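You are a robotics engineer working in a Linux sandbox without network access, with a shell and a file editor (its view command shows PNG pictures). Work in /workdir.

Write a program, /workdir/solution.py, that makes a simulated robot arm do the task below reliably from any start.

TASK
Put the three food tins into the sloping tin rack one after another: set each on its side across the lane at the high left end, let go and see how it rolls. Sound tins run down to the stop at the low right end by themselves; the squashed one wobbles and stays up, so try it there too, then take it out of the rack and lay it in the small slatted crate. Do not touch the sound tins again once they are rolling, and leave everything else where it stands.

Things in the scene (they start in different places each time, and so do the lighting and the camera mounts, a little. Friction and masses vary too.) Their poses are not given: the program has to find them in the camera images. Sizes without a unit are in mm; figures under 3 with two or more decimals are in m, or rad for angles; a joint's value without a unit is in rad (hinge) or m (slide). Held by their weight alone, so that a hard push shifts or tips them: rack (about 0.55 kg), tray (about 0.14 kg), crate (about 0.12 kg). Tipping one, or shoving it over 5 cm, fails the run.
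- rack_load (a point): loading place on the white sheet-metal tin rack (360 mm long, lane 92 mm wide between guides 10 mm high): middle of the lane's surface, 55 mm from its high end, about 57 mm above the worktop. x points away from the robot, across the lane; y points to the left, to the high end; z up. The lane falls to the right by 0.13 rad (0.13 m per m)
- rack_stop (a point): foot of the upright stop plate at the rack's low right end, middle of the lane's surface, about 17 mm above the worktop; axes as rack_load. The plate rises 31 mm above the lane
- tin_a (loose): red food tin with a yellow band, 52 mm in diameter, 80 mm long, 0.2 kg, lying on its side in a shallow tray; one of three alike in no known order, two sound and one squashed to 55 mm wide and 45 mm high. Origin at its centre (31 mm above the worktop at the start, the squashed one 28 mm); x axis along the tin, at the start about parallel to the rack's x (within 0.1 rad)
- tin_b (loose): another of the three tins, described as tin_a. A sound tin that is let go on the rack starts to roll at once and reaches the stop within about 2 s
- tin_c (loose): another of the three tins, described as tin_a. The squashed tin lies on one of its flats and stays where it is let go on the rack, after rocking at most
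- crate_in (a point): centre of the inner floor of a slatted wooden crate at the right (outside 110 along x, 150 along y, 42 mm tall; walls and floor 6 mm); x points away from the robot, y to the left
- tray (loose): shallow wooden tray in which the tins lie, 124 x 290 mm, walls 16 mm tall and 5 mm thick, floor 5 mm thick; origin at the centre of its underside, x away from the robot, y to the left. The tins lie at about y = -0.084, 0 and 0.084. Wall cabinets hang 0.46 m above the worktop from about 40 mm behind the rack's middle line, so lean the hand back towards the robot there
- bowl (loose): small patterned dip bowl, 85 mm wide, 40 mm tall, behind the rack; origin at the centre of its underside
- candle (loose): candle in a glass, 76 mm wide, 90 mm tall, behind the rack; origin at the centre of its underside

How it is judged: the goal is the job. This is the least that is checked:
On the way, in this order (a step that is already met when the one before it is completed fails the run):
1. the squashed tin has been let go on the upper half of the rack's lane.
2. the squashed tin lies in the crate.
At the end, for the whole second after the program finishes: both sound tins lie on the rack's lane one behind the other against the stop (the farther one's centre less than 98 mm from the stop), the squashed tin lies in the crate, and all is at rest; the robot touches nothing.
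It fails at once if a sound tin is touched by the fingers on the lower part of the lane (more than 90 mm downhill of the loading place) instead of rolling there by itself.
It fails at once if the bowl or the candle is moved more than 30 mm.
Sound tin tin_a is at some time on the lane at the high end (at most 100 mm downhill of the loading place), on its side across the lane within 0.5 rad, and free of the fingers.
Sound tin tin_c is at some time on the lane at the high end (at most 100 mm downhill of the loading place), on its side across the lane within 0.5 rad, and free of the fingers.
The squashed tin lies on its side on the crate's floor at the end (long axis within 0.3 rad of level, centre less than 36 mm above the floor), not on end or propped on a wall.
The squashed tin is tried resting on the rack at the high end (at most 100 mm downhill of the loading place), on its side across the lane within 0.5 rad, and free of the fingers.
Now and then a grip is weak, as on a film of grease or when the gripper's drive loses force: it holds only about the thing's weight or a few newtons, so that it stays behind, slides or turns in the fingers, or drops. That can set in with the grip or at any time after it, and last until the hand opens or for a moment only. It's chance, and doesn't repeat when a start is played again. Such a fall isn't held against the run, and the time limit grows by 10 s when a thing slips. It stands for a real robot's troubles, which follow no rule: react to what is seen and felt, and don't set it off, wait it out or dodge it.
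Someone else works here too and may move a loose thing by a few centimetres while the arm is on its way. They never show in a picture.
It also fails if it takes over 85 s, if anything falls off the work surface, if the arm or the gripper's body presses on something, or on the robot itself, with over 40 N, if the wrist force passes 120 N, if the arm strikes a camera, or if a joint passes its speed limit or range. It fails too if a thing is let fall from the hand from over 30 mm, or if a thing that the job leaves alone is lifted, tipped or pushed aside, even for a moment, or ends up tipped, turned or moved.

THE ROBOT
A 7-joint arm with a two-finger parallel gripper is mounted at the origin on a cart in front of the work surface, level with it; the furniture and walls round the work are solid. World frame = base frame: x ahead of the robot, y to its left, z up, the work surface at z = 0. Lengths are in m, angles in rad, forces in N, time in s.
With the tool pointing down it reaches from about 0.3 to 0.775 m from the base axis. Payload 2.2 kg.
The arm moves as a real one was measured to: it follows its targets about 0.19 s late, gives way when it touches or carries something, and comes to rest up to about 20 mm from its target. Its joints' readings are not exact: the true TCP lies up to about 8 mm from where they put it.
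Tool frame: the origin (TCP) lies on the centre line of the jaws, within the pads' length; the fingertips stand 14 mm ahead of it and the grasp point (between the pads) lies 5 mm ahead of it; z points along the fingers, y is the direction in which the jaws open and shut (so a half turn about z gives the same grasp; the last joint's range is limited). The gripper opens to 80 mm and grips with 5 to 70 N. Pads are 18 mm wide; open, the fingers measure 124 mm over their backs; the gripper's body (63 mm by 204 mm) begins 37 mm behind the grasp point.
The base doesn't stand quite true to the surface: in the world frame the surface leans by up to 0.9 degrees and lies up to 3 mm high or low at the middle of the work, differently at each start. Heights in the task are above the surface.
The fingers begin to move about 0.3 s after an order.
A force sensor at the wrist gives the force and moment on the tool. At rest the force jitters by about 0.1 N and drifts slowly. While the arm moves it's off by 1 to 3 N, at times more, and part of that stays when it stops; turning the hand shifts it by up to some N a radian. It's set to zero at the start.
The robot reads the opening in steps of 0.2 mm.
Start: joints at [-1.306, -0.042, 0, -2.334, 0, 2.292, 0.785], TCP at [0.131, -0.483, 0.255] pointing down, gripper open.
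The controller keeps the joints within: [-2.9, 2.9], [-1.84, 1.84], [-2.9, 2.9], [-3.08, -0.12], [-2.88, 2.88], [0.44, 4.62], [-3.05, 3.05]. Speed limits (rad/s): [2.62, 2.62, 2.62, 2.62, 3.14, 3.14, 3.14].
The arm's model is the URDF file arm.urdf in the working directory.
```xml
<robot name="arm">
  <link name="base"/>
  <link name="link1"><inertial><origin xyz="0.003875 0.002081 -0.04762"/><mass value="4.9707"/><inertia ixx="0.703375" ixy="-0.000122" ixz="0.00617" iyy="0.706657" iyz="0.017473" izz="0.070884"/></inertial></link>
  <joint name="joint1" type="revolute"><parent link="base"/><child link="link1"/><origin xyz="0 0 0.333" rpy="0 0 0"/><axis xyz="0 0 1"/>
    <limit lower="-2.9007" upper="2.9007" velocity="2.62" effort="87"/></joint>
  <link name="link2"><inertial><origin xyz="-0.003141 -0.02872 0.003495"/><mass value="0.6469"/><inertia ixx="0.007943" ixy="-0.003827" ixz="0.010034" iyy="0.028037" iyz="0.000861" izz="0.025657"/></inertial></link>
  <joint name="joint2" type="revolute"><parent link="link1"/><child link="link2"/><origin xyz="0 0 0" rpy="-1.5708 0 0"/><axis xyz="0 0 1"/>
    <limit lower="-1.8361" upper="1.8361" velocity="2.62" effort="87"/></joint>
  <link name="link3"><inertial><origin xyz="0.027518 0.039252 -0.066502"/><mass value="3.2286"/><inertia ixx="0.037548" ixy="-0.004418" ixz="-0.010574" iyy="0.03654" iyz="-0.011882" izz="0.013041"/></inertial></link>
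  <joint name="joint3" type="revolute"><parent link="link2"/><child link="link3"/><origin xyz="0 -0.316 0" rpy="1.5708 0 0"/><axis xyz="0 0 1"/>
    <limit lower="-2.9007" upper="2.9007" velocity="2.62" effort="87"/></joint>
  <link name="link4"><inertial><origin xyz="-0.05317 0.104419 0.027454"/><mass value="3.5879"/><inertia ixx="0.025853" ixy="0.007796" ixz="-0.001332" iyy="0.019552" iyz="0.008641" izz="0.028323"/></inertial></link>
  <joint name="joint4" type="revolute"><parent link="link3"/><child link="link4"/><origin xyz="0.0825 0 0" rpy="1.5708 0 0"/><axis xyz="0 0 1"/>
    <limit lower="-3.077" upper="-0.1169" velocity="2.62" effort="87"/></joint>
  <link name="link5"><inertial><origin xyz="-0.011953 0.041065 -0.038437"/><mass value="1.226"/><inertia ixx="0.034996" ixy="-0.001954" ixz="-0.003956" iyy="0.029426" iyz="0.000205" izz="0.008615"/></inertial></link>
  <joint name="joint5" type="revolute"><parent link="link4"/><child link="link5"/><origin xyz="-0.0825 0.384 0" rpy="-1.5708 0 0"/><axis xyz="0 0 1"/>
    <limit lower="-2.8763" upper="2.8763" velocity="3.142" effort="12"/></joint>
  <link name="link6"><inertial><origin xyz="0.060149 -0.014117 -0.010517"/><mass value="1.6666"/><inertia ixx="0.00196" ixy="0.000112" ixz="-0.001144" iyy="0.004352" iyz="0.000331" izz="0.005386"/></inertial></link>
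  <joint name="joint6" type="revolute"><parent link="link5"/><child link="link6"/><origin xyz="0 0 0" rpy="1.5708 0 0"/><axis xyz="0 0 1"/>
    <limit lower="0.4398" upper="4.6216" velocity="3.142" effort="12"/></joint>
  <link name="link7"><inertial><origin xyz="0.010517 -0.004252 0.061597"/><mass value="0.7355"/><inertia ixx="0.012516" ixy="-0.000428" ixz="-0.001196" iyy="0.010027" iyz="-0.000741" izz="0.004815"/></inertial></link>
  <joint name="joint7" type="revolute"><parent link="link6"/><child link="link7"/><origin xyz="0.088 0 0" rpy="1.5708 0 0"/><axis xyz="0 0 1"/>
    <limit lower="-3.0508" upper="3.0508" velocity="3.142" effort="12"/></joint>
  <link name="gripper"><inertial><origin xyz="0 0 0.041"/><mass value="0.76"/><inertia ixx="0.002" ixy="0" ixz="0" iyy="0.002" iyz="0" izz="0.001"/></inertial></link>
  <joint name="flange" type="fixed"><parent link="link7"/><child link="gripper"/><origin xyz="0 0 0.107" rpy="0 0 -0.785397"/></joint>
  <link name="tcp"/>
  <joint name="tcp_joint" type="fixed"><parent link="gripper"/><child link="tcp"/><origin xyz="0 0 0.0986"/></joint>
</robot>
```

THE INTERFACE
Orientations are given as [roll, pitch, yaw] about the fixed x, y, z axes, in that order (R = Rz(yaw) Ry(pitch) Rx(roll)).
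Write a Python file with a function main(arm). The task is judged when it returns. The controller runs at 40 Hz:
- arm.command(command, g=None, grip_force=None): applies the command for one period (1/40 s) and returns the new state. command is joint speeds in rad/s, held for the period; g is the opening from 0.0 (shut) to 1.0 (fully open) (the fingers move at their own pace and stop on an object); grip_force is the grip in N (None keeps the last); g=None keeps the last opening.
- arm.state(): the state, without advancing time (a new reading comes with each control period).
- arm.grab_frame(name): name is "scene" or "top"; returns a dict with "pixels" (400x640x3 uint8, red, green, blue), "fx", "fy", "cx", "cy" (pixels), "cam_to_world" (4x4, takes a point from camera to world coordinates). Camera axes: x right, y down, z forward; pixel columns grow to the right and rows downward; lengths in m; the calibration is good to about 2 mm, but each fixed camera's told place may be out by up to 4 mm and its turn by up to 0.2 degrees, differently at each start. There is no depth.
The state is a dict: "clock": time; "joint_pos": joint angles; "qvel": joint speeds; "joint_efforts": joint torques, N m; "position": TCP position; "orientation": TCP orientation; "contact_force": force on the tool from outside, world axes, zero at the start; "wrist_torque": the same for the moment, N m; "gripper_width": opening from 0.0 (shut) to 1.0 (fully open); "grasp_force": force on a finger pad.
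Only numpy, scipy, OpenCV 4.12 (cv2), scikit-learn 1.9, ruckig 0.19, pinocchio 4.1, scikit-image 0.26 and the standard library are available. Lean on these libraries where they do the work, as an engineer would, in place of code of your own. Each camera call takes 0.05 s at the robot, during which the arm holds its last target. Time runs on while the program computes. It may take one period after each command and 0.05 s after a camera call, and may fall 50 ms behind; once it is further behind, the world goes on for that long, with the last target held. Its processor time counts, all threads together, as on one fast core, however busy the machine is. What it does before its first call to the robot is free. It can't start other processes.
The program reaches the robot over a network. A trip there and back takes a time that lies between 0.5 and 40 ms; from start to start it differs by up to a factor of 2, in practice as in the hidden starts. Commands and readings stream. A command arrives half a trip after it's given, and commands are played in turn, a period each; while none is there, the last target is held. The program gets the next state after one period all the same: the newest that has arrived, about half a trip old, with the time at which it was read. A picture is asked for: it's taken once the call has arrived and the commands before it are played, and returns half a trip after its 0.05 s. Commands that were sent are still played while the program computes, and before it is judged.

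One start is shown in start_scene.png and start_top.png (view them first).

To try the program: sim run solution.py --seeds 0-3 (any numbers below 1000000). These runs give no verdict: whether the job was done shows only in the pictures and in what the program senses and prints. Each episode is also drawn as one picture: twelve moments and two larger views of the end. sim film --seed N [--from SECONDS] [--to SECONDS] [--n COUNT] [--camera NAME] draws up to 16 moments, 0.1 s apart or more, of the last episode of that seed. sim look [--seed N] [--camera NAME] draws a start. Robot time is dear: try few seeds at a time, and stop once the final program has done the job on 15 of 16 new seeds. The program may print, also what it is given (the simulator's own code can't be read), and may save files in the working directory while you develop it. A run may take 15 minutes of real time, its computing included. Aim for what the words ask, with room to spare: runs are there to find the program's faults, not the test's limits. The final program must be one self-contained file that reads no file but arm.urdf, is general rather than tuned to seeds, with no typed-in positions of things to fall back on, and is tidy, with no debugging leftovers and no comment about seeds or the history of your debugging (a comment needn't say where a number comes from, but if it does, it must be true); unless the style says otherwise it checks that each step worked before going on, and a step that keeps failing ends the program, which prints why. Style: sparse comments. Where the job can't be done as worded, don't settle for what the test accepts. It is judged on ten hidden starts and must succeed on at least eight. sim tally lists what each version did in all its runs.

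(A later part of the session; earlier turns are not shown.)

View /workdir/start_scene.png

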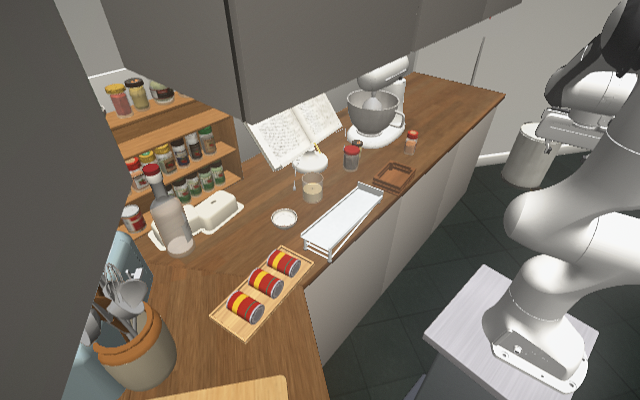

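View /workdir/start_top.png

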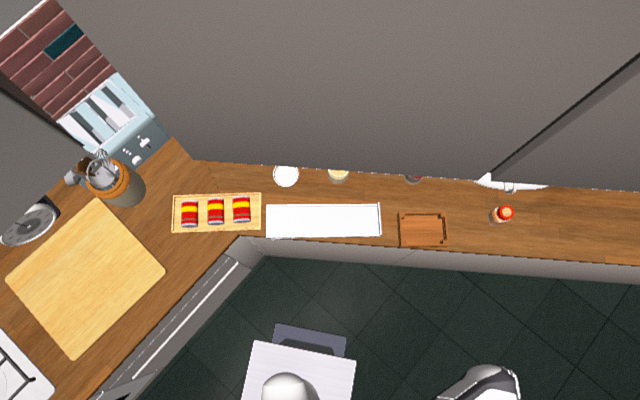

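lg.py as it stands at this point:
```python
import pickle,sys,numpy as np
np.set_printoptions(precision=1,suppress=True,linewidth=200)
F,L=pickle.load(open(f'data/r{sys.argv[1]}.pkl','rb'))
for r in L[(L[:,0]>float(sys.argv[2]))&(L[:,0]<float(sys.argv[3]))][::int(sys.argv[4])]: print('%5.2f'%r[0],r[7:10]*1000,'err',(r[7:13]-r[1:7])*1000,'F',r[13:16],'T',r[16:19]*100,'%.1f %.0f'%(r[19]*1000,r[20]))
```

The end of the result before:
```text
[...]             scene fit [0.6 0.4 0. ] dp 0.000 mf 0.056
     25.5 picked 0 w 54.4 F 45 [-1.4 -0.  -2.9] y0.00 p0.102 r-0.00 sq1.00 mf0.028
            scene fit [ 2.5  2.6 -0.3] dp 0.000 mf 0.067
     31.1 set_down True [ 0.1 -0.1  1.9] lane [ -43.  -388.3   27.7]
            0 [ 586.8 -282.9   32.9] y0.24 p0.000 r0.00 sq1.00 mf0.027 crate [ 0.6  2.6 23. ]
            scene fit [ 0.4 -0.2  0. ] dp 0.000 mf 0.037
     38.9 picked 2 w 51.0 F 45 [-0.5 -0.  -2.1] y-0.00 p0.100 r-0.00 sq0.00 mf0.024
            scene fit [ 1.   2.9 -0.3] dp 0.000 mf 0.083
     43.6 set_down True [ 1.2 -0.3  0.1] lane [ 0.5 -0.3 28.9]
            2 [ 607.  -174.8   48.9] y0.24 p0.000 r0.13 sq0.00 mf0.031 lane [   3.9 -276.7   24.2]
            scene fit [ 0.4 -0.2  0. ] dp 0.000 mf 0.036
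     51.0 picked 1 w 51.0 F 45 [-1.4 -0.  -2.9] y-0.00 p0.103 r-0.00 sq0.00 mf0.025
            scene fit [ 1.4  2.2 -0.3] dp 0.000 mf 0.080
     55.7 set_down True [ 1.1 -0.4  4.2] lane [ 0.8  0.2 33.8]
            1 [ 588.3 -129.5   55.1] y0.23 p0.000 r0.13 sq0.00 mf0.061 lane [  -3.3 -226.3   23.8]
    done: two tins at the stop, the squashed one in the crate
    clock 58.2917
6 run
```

```bash
cd /workdir; python3 lg.py 287587 55.0 56.3 2; echo; python3 lg.py 287587 43.1 43.8 2; echo;python3 lg.py 295949 15.5 16.3 2; echo; python3 lg.py 301626 11.7 13.4 2; echo; python3 lg.py 285647 59.2 61 2
```

```text
55.02 [535.   89.6 102.6] err [-1.9 -0.2 -0.5  1.2 -5.7  1. ] F [-1.   0.7 -1.5] T [-25.4  14.    0. ] 51.0 45
55.07 [535.   89.5 101.6] err [-1.9 -0.3 -0.5  0.8 -6.4  0.7] F [-0.9  0.6 -1.4] T [-24.6  13.6   0.1] 51.0 45
55.12 [535.4  89.5 100.6] err [-1.6 -0.4 -0.5  0.  -6.1  0.3] F [-0.7  0.6 -1.5] T [-26.5  13.    0.1] 51.0 45
55.17 [535.8  89.4  99.7] err [-1.1 -0.4 -0.5 -1.  -5.3 -0. ] F [-0.5  0.5 -1.6] T [-25.7  13.   -1.5] 51.0 45
55.22 [536.2  89.5  98.9] err [-0.7 -0.3 -0.2 -1.5 -4.1 -0.2] F [-0.5  0.7 -1.6] T [-26.   11.4  -0.9] 51.0 45
55.27 [536.6  89.6  98.2] err [-0.4 -0.3  0.1 -1.8 -3.  -0.2] F [-0.3  0.7 -1.6] T [-25.7  11.2  -0.3] 51.0 45
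55.32 [536.8  89.7  97.6] err [-0.1 -0.1  0.4 -1.7 -2.1 -0. ] F [-0.3  0.8 -1.4] T [-25.6  11.5  -0.5] 51.0 45
55.37 [536.9  89.8  96.9] err [-0.  -0.   0.8 -1.3 -1.6  0.2] F [-0.5  0.6 -1.5] T [-25.6  10.9   0.1] 51.0 45
55.42 [536.9  89.9  96.1] err [-0.   0.1  1.  -1.  -1.2  0.3] F [-0.4  0.7 -1.4] T [-25.7  12.5  -0.5] 51.0 45
55.47 [536.8  90.   95.4] err [-0.1  0.1  1.2 -0.8 -1.   0.4] F [-1.2  0.6  0.2] T [-22.5  13.2  -0.2] 51.0 45
55.52 [537.1  89.9  95. ] err [ 0.2  0.1  1.9 -0.9  0.8  0. ] F [-1.1  0.5  1.2] T [-21.3  10.5  -1. ] 51.0 45
55.57 [537.5  89.9  95. ] err [ 0.6  0.1  2.9 -0.8  2.7 -0.2] F [-1.   0.3  0.9] T [-20.9   8.8  -1.1] 51.0 45
55.62 [537.8  89.8  94.9] err [ 0.9 -0.   3.7 -0.9  3.8 -0.1] F [-0.9  0.3  1.2] T [-20.2   8.5  -1. ] 51.0 45
55.67 [538.   89.8  94.6] err [ 1.1 -0.   4.5 -0.9  4.6  0.1] F [-1.2  0.4  2.1] T [-18.5   8.   -0.1] 51.0 45
55.72 [538.3  89.7  94.3] err [ 0.1 -0.  -0.1  0.   0.7  0. ] F [-1.2  0.4  3.2] T [-16.6   6.8  -0.2] 51.0 45
55.77 [538.5  89.7  94.1] err [ 0.4 -0.1 -0.3 -0.1  1.9 -0. ] F [-1.1  0.3  4. ] T [-15.1   5.   -0.3] 51.0 45
55.82 [538.8  89.7  94.4] err [ 0.7 -0.1 -0.  -0.1  2.8 -0.1] F [-0.1  0.   1. ] T [-29.2  -8.7  -6.4] 51.0 45
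55.87 [539.1  89.7  95.2] err [ 1.   0.   0.8  0.   4.3 -0.3] F [-0.3  0.7 -1.4] T [-24.3  11.4  -0.9] 51.0 45
55.92 [539.4  89.8  95.9] err [ 1.3  0.1  1.4  0.5  5.4 -0.6] F [-0.5  0.3 -1.3] T [-26.7  13.1  -0.4] 51.0 45
55.97 [539.4  89.9  96. ] err [ 1.3  0.1  1.6  0.9  5.5 -0.7] F [-0.3  0.7 -1. ] T [-23.8   8.2  -1.7] 51.0 45
56.02 [539.2  89.8  95.7] err [ 1.1  0.1  1.3  1.1  4.2 -0.4] F [-0.6  0.7 -1.1] T [-24.3  16.3   0.2] 51.7 1
56.07 [538.9  89.9  95.5] err [ 0.8  0.2  1.1  1.4  3.1 -0.1] F [-0.5  0.6 -0.3] T [-22.7  12.5  -0.6] 54.8 0
56.12 [538.8  89.9  95.5] err [0.7 0.2 1.1 1.3 2.7 0. ] F [-0.5  0.6 -0.2] T [-22.2  11.8   0.1] 59.4 0
56.17 [538.8  89.9  95.5] err [0.7 0.2 1.1 1.1 2.7 0. ] F [-0.5  0.7 -0.2] T [-19.2  11.2  -0.8] 63.0 0
56.22 [538.8  89.9  95.5] err [ 0.7  0.2  1.   0.9  2.5 -0. ] F [-0.6  0.8 -0.1] T [-21.8  12.6  -0.3] 64.2 0
56.27 [538.8  89.9  95.5] err [ 0.7  0.2  0.7  0.8  2.5 -0.1] F [-0.4  0.3 -0.5] T [-31.3   9.4  -1.6] 64.6 0

43.11 [534.7  97.9  96. ] err [ 0.1  0.1  0.7 -1.2 -1.2 -0.2] F [-0.6  0.6 -2.7] T [-27.8  14.   -1. ] 51.0 45
43.16 [534.7  98.   95.4] err [ 0.1  0.2  1.  -0.9 -0.9 -0. ] F [-0.6  0.8 -2.5] T [-27.6  15.2  -0.4] 51.0 45
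43.21 [534.7  97.8  94.6] err [ 0.   0.1  1.2 -0.8 -0.8  0.1] F [-0.4  0.5 -2.4] T [-28.6  14.6  -0.1] 51.0 45
43.26 [534.6  97.7  93.7] err [-0.  -0.   1.4 -0.9 -0.7  0.2] F [-0.5  0.9 -2.3] T [-28.1  14.7  -0.3] 51.0 45
43.31 [534.5  97.6  92.8] err [-0.1 -0.2  1.4 -0.8 -0.6  0.2] F [-0.5  0.9 -2.3] T [-30.2  14.7  -0.3] 51.0 45
43.36 [534.5  97.4  91.7] err [-0.2 -0.4  1.4 -0.8 -0.6  0. ] F [-0.7  0.7 -2.5] T [-29.5  14.2  -0.8] 51.0 45
43.41 [534.4  97.3  90.6] err [-0.2 -0.4  1.2 -0.6 -0.6 -0.1] F [-0.5  0.8 -2.3] T [-29.2  14.3  -1.3] 51.0 45
43.46 [534.4  97.4  89.5] err [-0.2 -0.4  1.1 -0.4 -0.5 -0.2] F [-5.  -0.4 11.3] T [-2.2 83.  10.9] 51.0 45
43.51 [535.2  97.5  89.6] err [ 0.6 -0.3  2.2 -0.7  2.1 -0.5] F [-0.7  0.4 -1.2] T [-29.7  15.6  -0.2] 51.0 45
43.56 [535.6  97.6  89.6] err [ 0.9 -0.1  3.2 -0.6  3.  -0.2] F [-1.1  0.1  0.4] T [-30.7  23.5   0.6] 51.0 45
43.61 [535.9  97.7  89.5] err [ 1.2 -0.   4.1 -0.6  3.7  0.2] F [-1.2  0.1  2. ] T [-31.4  30.1   1.6] 51.0 45
43.66 [536.1  97.7  89.5] err [ 0.2  0.  -0.  -0.1  0.7  0.4] F [-1.3 -0.1  2.8] T [-27.6  31.7   1.2] 51.0 45
43.71 [536.3  97.7  89.6] err [ 0.4  0.   0.1 -0.1  1.4  0.6] F [-1.1 -0.1  0.9] T [-34.5  30.8   1.4] 51.0 45
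43.76 [536.3  97.8  89.7] err [ 0.4  0.   0.2 -0.1  1.6  0.6] F [-0.7  0.4 -1. ] T [-29.2  22.   -0.2] 51.0 45

15.51 [522.3 142.7 100. ] err [-0.8 -0.4 -0.4 -1.5 -4.  -0.8] F [-1.   0.4 -1.6] T [-27.   14.3   1.4] 54.4 45
15.56 [522.7 142.6  99.3] err [-0.4 -0.5 -0.1 -1.4 -3.  -0.7] F [-1.   0.2 -1.6] T [-27.1  13.3   1.2] 54.4 45
15.61 [523.  142.6  98.7] err [-0.1 -0.5  0.3 -1.2 -2.1 -0.5] F [-1.   0.1 -1.7] T [-27.2  13.9   0.9] 54.4 45
15.66 [523.2 142.7  98.1] err [ 0.1 -0.4  0.6 -1.  -1.6 -0.2] F [-1.1 -0.  -1.5] T [-28.3  14.2   0.8] 54.4 45
15.71 [523.3 142.7  97.4] err [ 0.2 -0.4  1.  -0.9 -1.1 -0. ] F [-0.5  0.3 -1.6] T [-27.2  13.3   1. ] 54.4 45
15.76 [523.2 142.7  96.6] err [ 0.1 -0.4  1.2 -0.6 -0.9  0.1] F [-0.8  0.1 -1.6] T [-27.8  14.6   1.8] 54.4 45
15.81 [523.1 142.9  95.7] err [-0.  -0.2  1.3 -0.6 -0.8  0.2] F [-0.7  0.2 -1.6] T [-27.1  15.3   1.2] 54.4 45
15.86 [522.9 143.   94.8] err [-0.2 -0.1  1.3 -0.4 -0.8  0.2] F [-0.9  0.4 -1.3] T [-26.9  15.7   1.4] 54.4 45
15.91 [522.8 143.1  93.7] err [-0.3 -0.   1.3 -0.3 -0.7  0.1] F [-0.9  0.3 -1.4] T [-27.   15.    1.5] 54.4 45
15.96 [522.8 143.2  92.7] err [-0.3  0.1  1.3 -0.2 -0.5 -0. ] F [-1.6 -0.3  0.2] T [-23.4  16.1   2.4] 54.4 45
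16.01 [523.2 143.2  92.2] err [ 0.2  0.1  1.8 -0.4  1.5 -0.3] F [-1.9 -0.1  1.7] T [-21.1  10.3   1.3] 54.4 45
16.06 [523.9 143.2  92.2] err [ 0.4 -0.1  0.  -0.3  1.1  0. ] F [-1.4 -0.4  1.2] T [-22.2   9.3   0.8] 54.4 45
16.11 [524.4 143.2  92.2] err [ 0.8 -0.   0.  -0.5  2.4  0.5] F [-1.3 -0.1  1.3] T [-23.4   9.9   1.3] 54.4 45
16.16 [524.5 143.3  92.3] err [ 0.9  0.   0.2 -0.4  2.8  0.5] F [-0.9 -0.2  0.2] T [-30.2   1.2  -1.8] 54.4 45
16.21 [524.7 143.3  92.8] err [ 1.1  0.   0.6 -0.2  3.6  0.5] F [-1.   0.  -1.8] T [-28.2  16.7   1.1] 54.4 45
16.26 [524.9 143.4  93.3] err [1.3 0.1 1.1 0.3 4.5 0.3] F [-0.8  0.3 -1.7] T [-27.5  16.    0.8] 54.4 45

11.71 [506.9 451.9  38.3] err [0.7 0.8 0.8 0.1 2.3 1.2] F [-1.1 -0.4  0.7] T [10.1 12.8 -2.6] 54.6 45
11.76 [506.8 451.9  38.3] err [0.6 0.8 0.8 0.1 2.3 1.3] F [-1.6 -0.7  0.3] T [ 0.6 25.6 -4.4] 54.6 45
11.81 [506.9 451.8  38.3] err [0.7 0.8 0.5 0.1 2.3 1.2] F [-1.5 -0.7  0.4] T [ 0.2 22.7 -4.5] 54.6 45
11.86 [506.8 451.8  38.3] err [ 0.6  0.8 -1.1  0.1  2.2  1.2] F [-1.3 -0.7  0.4] T [-8.5 13.5 -9.9] 54.4 45
11.91 [506.9 451.9  38.7] err [ 0.7  0.8 -4.3  0.1  2.5  1.2] F [-1.4 -0.8 -2.2] T [-0.  24.3 -5. ] 54.8 12
11.96 [507.  452.   40.3] err [ 0.8  1.  -8.7  0.1  3.2  1.4] F [-1.6 -1.2 -2.9] T [-0.7 25.5 -4. ] 54.8 10
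12.01 [507.4 452.1  44.4] err [  1.2   1.1 -12.8  -0.4   4.5   1.5] F [-1.8 -1.1 -2.8] T [ 2.4 26.7 -3.8] 54.8 10
12.06 [508.  452.4  51.4] err [  1.8   1.4 -15.8  -1.1   6.    1.6] F [-2.5 -1.1  0.5] T [ 4.1 25.7 -3.6] 53.5 10
12.11 [509.1 453.   62.3] err [  2.9   2.  -16.   -1.6   8.7   2. ] F [-1.2 -0.8 -0.8] T [ 3.8 13.2 -2.7] 44.6 0
12.18 [509.4 452.8  81.6] err [ 3.2  1.8 -2.3 -2.2  6.8  1. ] F [-0.8 -0.1 -0.3] T [ 2.9 18.2 -4.4] 29.8 0
12.23 [509.5 452.6  94.9] err [ 3.3  1.6 11.  -2.4  6.4  1.3] F [-3.2 -2.  -0. ] T [-28.3  52.3  -8. ] 19.8 0
12.28 [510.1 453.  105. ] err [ 3.9  2.  21.1 -2.6 11.   3.3] F [-0.4 -0.4  3.8] T [ 9.7  5.1 -3.3] 9.8 0
12.33 [509.2 452.2 108. ] err [ 3.   1.2 24.1 -2.6 10.9  3.6] F [-0.8 -0.7  4. ] T [-0.1 14.1 -4.4] 3.4 0
12.38 [507.  450.7 104.5] err [ 0.8 -0.4 20.6 -1.8  5.   1.2] F [-0.7 -0.8  2.4] T [ 0.5 15.7 -4.6] 1.1 0
12.43 [504.6 449.1  97.3] err [-1.6 -1.9 13.4 -0.2 -1.7 -1.7] F [-2.3 -1.4  0.7] T [-8.3 27.9 -4. ] 0.5 0
12.48 [503.1 448.5  88.9] err [-3.1 -2.5  5.   1.2 -6.2 -3.5] F [-1.3 -0.1 -0.2] T [-2.  22.8 -3.9] 2.7 0
12.53 [502.3 448.1  81. ] err [-3.9 -2.9 -2.9  2.  -8.2 -3.9] F [-2.1 -0.5 -1.2] T [-0.8 24.8 -3.6] 6.6 0
12.58 [502.  448.2  75. ] err [-4.2 -2.9 -8.9  1.9 -9.  -3.5] F [-1.6 -1.4 -1.8] T [-0.9 23.9 -4. ] 11.2 0
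12.63 [502.4 448.5  71.8] err [ -3.8  -2.5 -12.1   1.9  -9.4  -3.4] F [-1.9 -1.8 -2.2] T [-14.   37.4  -6.6] 16.2 0
12.68 [503.5 449.2  71.9] err [ -2.7  -1.9 -12.    1.4  -7.8  -2.7] F [-2.5 -1.4 -1.7] T [-5.9 30.1 -6.5] 20.9 0
12.73 [505.3 450.3  75. ] err [-0.9 -0.7 -9.   0.8 -3.3 -1. ] F [-2.1 -0.9 -1. ] T [ 2.1 20.7 -3.7] 25.9 0
12.78 [507.  451.4  79.1] err [ 0.8  0.4 -4.8 -0.1  0.6  0.4] F [-1.5 -0.8  0.2] T [ 1.6 15.3 -3.7] 31.0 0
12.83 [508.1 452.2  83.3] err [ 1.9  1.2 -0.6 -0.5  3.2  1.1] F [-1.4 -0.2  0.2] T [ 8.6 11.7 -4.4] 36.0 0
12.88 [508.3 452.2  86.7] err [ 2.1  1.2  2.8 -0.8  3.8  0.8] F [-1.7 -0.4  0.8] T [ 3.1 17.4 -3.4] 41.0 0
12.93 [508.1 452.   89.1] err [ 1.9  1.   5.1 -1.   3.3  0.3] F [-1.2 -0.4  0.8] T [ 1.8 17.6 -3.4] 45.7 0
12.98 [507.7 451.5  89.8] err [ 1.5  0.5  5.9 -1.1  3.   0.2] F [-1.2 -0.7  1.4] T [ 2.7 12.9 -2.6] 50.7 0
13.03 [506.9 450.7  88.6] err [ 0.7 -0.3  4.7 -0.9  0.6 -0.9] F [-1.1 -0.6 -0. ] T [ 5.9 15.4 -3.2] 55.8 0
13.08 [505.6 449.7  86.4] err [-0.6 -1.3  2.5 -0.7 -3.1 -2.5] F [-0.7 -1.1 -0.2] T [-1.6 20.4 -4.6] 60.8 0
13.13 [504.8 448.9  84.1] err [-1.4 -2.1  0.2 -0.6 -6.  -3.5] F [-1.5 -0.9 -0.4] T [-5.4 27.6 -4.7] 64.6 0
13.18 [504.6 448.8  82.2] err [-1.6 -2.3 -1.7 -0.5 -6.7 -3.7] F [-1.2 -0.6 -0.4] T [-0.9 19.1 -3.7] 66.2 0
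13.23 [504.5 448.9  80.7] err [-1.7 -2.2 -3.5 -0.2 -6.4 -3.2] F [-1.3 -0.7 -0.4] T [ 0.6 21.  -4. ] 66.7 0
13.28 [504.7 449.1  80. ] err [-1.5 -1.9 -5.9 -0.1 -5.4 -2.6] F [-1.3 -1.  -0.8] T [-0.4 19.8 -4.4] 66.9 0
13.33 [505.2 449.6  81. ] err [-1.  -1.5 -8.8 -0.3 -3.6 -1.8] F [-1.7 -1.7 -2.1] T [-7.7 29.8 -5. ] 66.9 0
13.38 [506.4 450.8  84.5] err [  0.2  -0.3 -10.9  -0.6   1.4   0.5] F [-1.  -0.5 -1.7] T [ 6.1 15.  -3.6] 66.9 0

59.21 [504.7 456.7  37.2] err [ 0.7  1.1  1.1 -0.   2.6  1.7] F [1.9 0.8 0.5] T [13.8 17.4 -0.6] 53.0 0
59.26 [504.7 456.6  37.2] err [ 0.6  1.   1.1 -0.   2.5  1.7] F [2.2 0.6 0. ] T [ 5.5 14.4 -2.7] 51.0 45
59.31 [504.7 456.6  37.2] err [ 0.7  1.   1.1 -0.1  2.6  1.7] F [2.  0.5 0.9] T [ 6.3 15.4 -2. ] 51.0 45
59.36 [504.7 456.6  37.2] err [ 0.6  1.   0.8 -0.   2.5  1.7] F [2.  0.5 0.8] T [ 5.6 13.4 -2.5] 51.0 45
59.41 [504.8 456.6  37.2] err [ 0.7  1.  -0.7 -0.1  2.6  1.7] F [2.2 0.3 0.7] T [ 1.9 13.2 -0.9] 51.2 19
59.46 [504.8 456.6  37.5] err [ 0.7  1.  -4.1 -0.2  2.7  1.8] F [ 1.9  0.3 -1.6] T [-0.2 18.1 -2.9] 51.4 9
59.51 [504.9 456.7  39.2] err [ 0.9  1.1 -8.4 -0.3  3.3  1.9] F [ 1.4  0.3 -2.2] T [ 0.8 20.2 -2.9] 51.4 8
59.56 [505.3 456.7  43.1] err [  1.2   1.1 -12.7  -0.6   4.3   1.9] F [ 2.1  0.5 -2.8] T [ 0.4 19.  -2.5] 51.4 8
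59.61 [505.8 456.8  50. ] err [  1.7   1.2 -15.8  -1.1   5.3   1.6] F [ 1.2  0.2 -0.4] T [-3.8 17.2 -2.5] 50.1 8
59.66 [506.7 457.3  60.5] err [  2.6   1.7 -16.2  -1.6   7.7   1.9] F [ 2.2  1.6 -0.3] T [ 7.5 11.1 -2.2] 42.1 0
59.73 [507.2 457.1  79.6] err [ 3.1  1.5 -2.7 -2.   6.3  0.7] F [2.4 1.2 0.8] T [ 3.2 12.7 -1.4] 27.1 0
59.78 [507.3 456.8  92.7] err [ 3.2  1.2 10.4 -2.1  5.9  0.7] F [-0.2 -0.7  0.7] T [-30.9  46.3  -5.5] 17.3 0
59.83 [507.9 457.3 102.7] err [ 3.8  1.7 20.4 -2.5 10.2  3.4] F [2.2 1.2 4. ] T [11.   1.5 -0.5] 7.5 0
59.88 [507.  456.6 105.7] err [ 2.9  1.  23.4 -2.5 10.   3.9] F [2.2 0.4 4. ] T [ 1.9 12.4 -2.6] 2.5 0
59.93 [505.  454.8 102.3] err [ 1.  -0.8 20.  -2.1  4.4  1.1] F [2.4 0.2 3. ] T [ 1.4 10.1 -1.3] 0.9 0
59.98 [502.9 453.3  95.3] err [-1.2 -2.3 13.  -1.1 -2.2 -1.9] F [ 1.4 -0.2  1.6] T [-6.6 21.9 -3.7] 0.5 0
60.03 [501.5 452.5  87. ] err [-2.6 -3.   4.7  0.6 -6.5 -4.2] F [2.5 0.1 0.1] T [ 0.2 15.3 -1.9] 2.5 0
60.08 [500.5 452.2  79.2] err [-3.5 -3.4 -3.1  2.  -8.3 -5. ] F [ 2.5  0.  -0.8] T [ 0.2 19.6 -1.5] 6.6 0
60.13 [500.2 452.3  73.3] err [-3.9 -3.3 -9.   2.2 -8.8 -4.7] F [ 2.3  0.1 -1.1] T [ 1.6 21.3 -1.8] 11.2 0
60.18 [500.6 452.8  70.5] err [ -3.5  -2.8 -11.8   1.8  -8.6  -4.3] F [-1.7 -0.6  8. ] T [ 4.6 87.   1.3] 16.2 6
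60.23 [502.1 454.2  72.4] err [-2.  -1.3 -9.9  1.4 -4.7 -2.2] F [ 2.2  0.  -0.5] T [ 2.2 13.4 -1.1] 20.9 0
60.28 [503.8 455.6  75.8] err [-0.3 -0.  -6.5  0.9 -0.8 -0.4] F [ 1.8  0.3 -0.6] T [ 2.3 13.5 -1.4] 25.9 0
60.33 [505.2 456.5  79.6] err [ 1.1  0.9 -2.7  0.3  1.9  0.6] F [ 2.3  0.7 -0. ] T [ 4.1 10.5 -0.9] 31.0 0
60.38 [505.8 456.9  83.1] err [1.7 1.3 0.8 0.  3.2 0.9] F [2.3 0.5 0.3] T [ 4.7 11.  -1.7] 36.0 0
60.43 [505.8 456.8  85.7] err [ 1.7  1.2  3.4 -0.1  3.   0.5] F [2.4 0.7 0.4] T [ 2.7 12.6 -1.7] 41.0 0
60.48 [505.5 456.5  87.1] err [ 1.4  0.9  4.8 -0.2  2.8  0.2] F [2.7 0.9 1.2] T [10.6  1.3 -0. ] 45.7 0
60.53 [504.8 455.9  87. ] err [ 0.7  0.3  4.7 -0.1  1.6 -0.4] F [2.  0.7 1.4] T [ 2.2  9.9 -1.7] 50.7 0
60.58 [503.8 455.   85.4] err [-0.3 -0.6  3.1  0.1 -1.4 -1.8] F [2.4 0.3 0.5] T [ 1.6 13.6 -2.3] 55.8 0
60.63 [502.8 454.   83.3] err [-1.3 -1.6  1.   0.2 -4.8 -3.5] F [ 1.5 -0.  -0.1] T [-1.1 17.9 -2. ] 60.8 0
60.68 [502.3 453.6  81.4] err [-1.8 -2.  -1.   0.3 -6.5 -4.3] F [ 1.7  0.2 -0.2] T [-1.8 15.8 -2.2] 64.6 0
60.73 [502.1 453.5  79.7] err [-1.9 -2.1 -2.6  0.5 -6.7 -4.2] F [ 1.9  0.2 -0.3] T [ 0.8 14.8 -2.1] 66.2 0
60.78 [502.2 453.7  78.7] err [-1.9 -1.9 -3.9  0.7 -5.9 -3.6] F [ 2.   0.4 -0.1] T [ 1.6 16.  -1.4] 66.7 0
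60.83 [502.4 453.9  78.4] err [-1.7 -1.6 -5.9  0.6 -4.7 -2.9] F [ 1.9  0.3 -0.9] T [ 1.  16.4 -1.7] 66.9 0
60.88 [503.  454.5  79.6] err [-1.1 -1.1 -8.5  0.3 -2.8 -1.7] F [ 1.5 -0.1 -1.6] T [-3.8 22.5 -2.9] 66.9 0
60.93 [504.2 455.6  83.4] err [  0.1   0.  -10.4  -0.4   2.    1. ] F [ 1.8  1.4 -1.5] T [ 6.4  9.7 -0.7] 66.9 0
60.98 [505.3 456.4  89.6] err [  1.2   0.8 -11.1  -1.4   5.8   3.1] F [ 2.2  0.4 -2. ] T [ 3.  15.9 -2.5] 66.9 0
```

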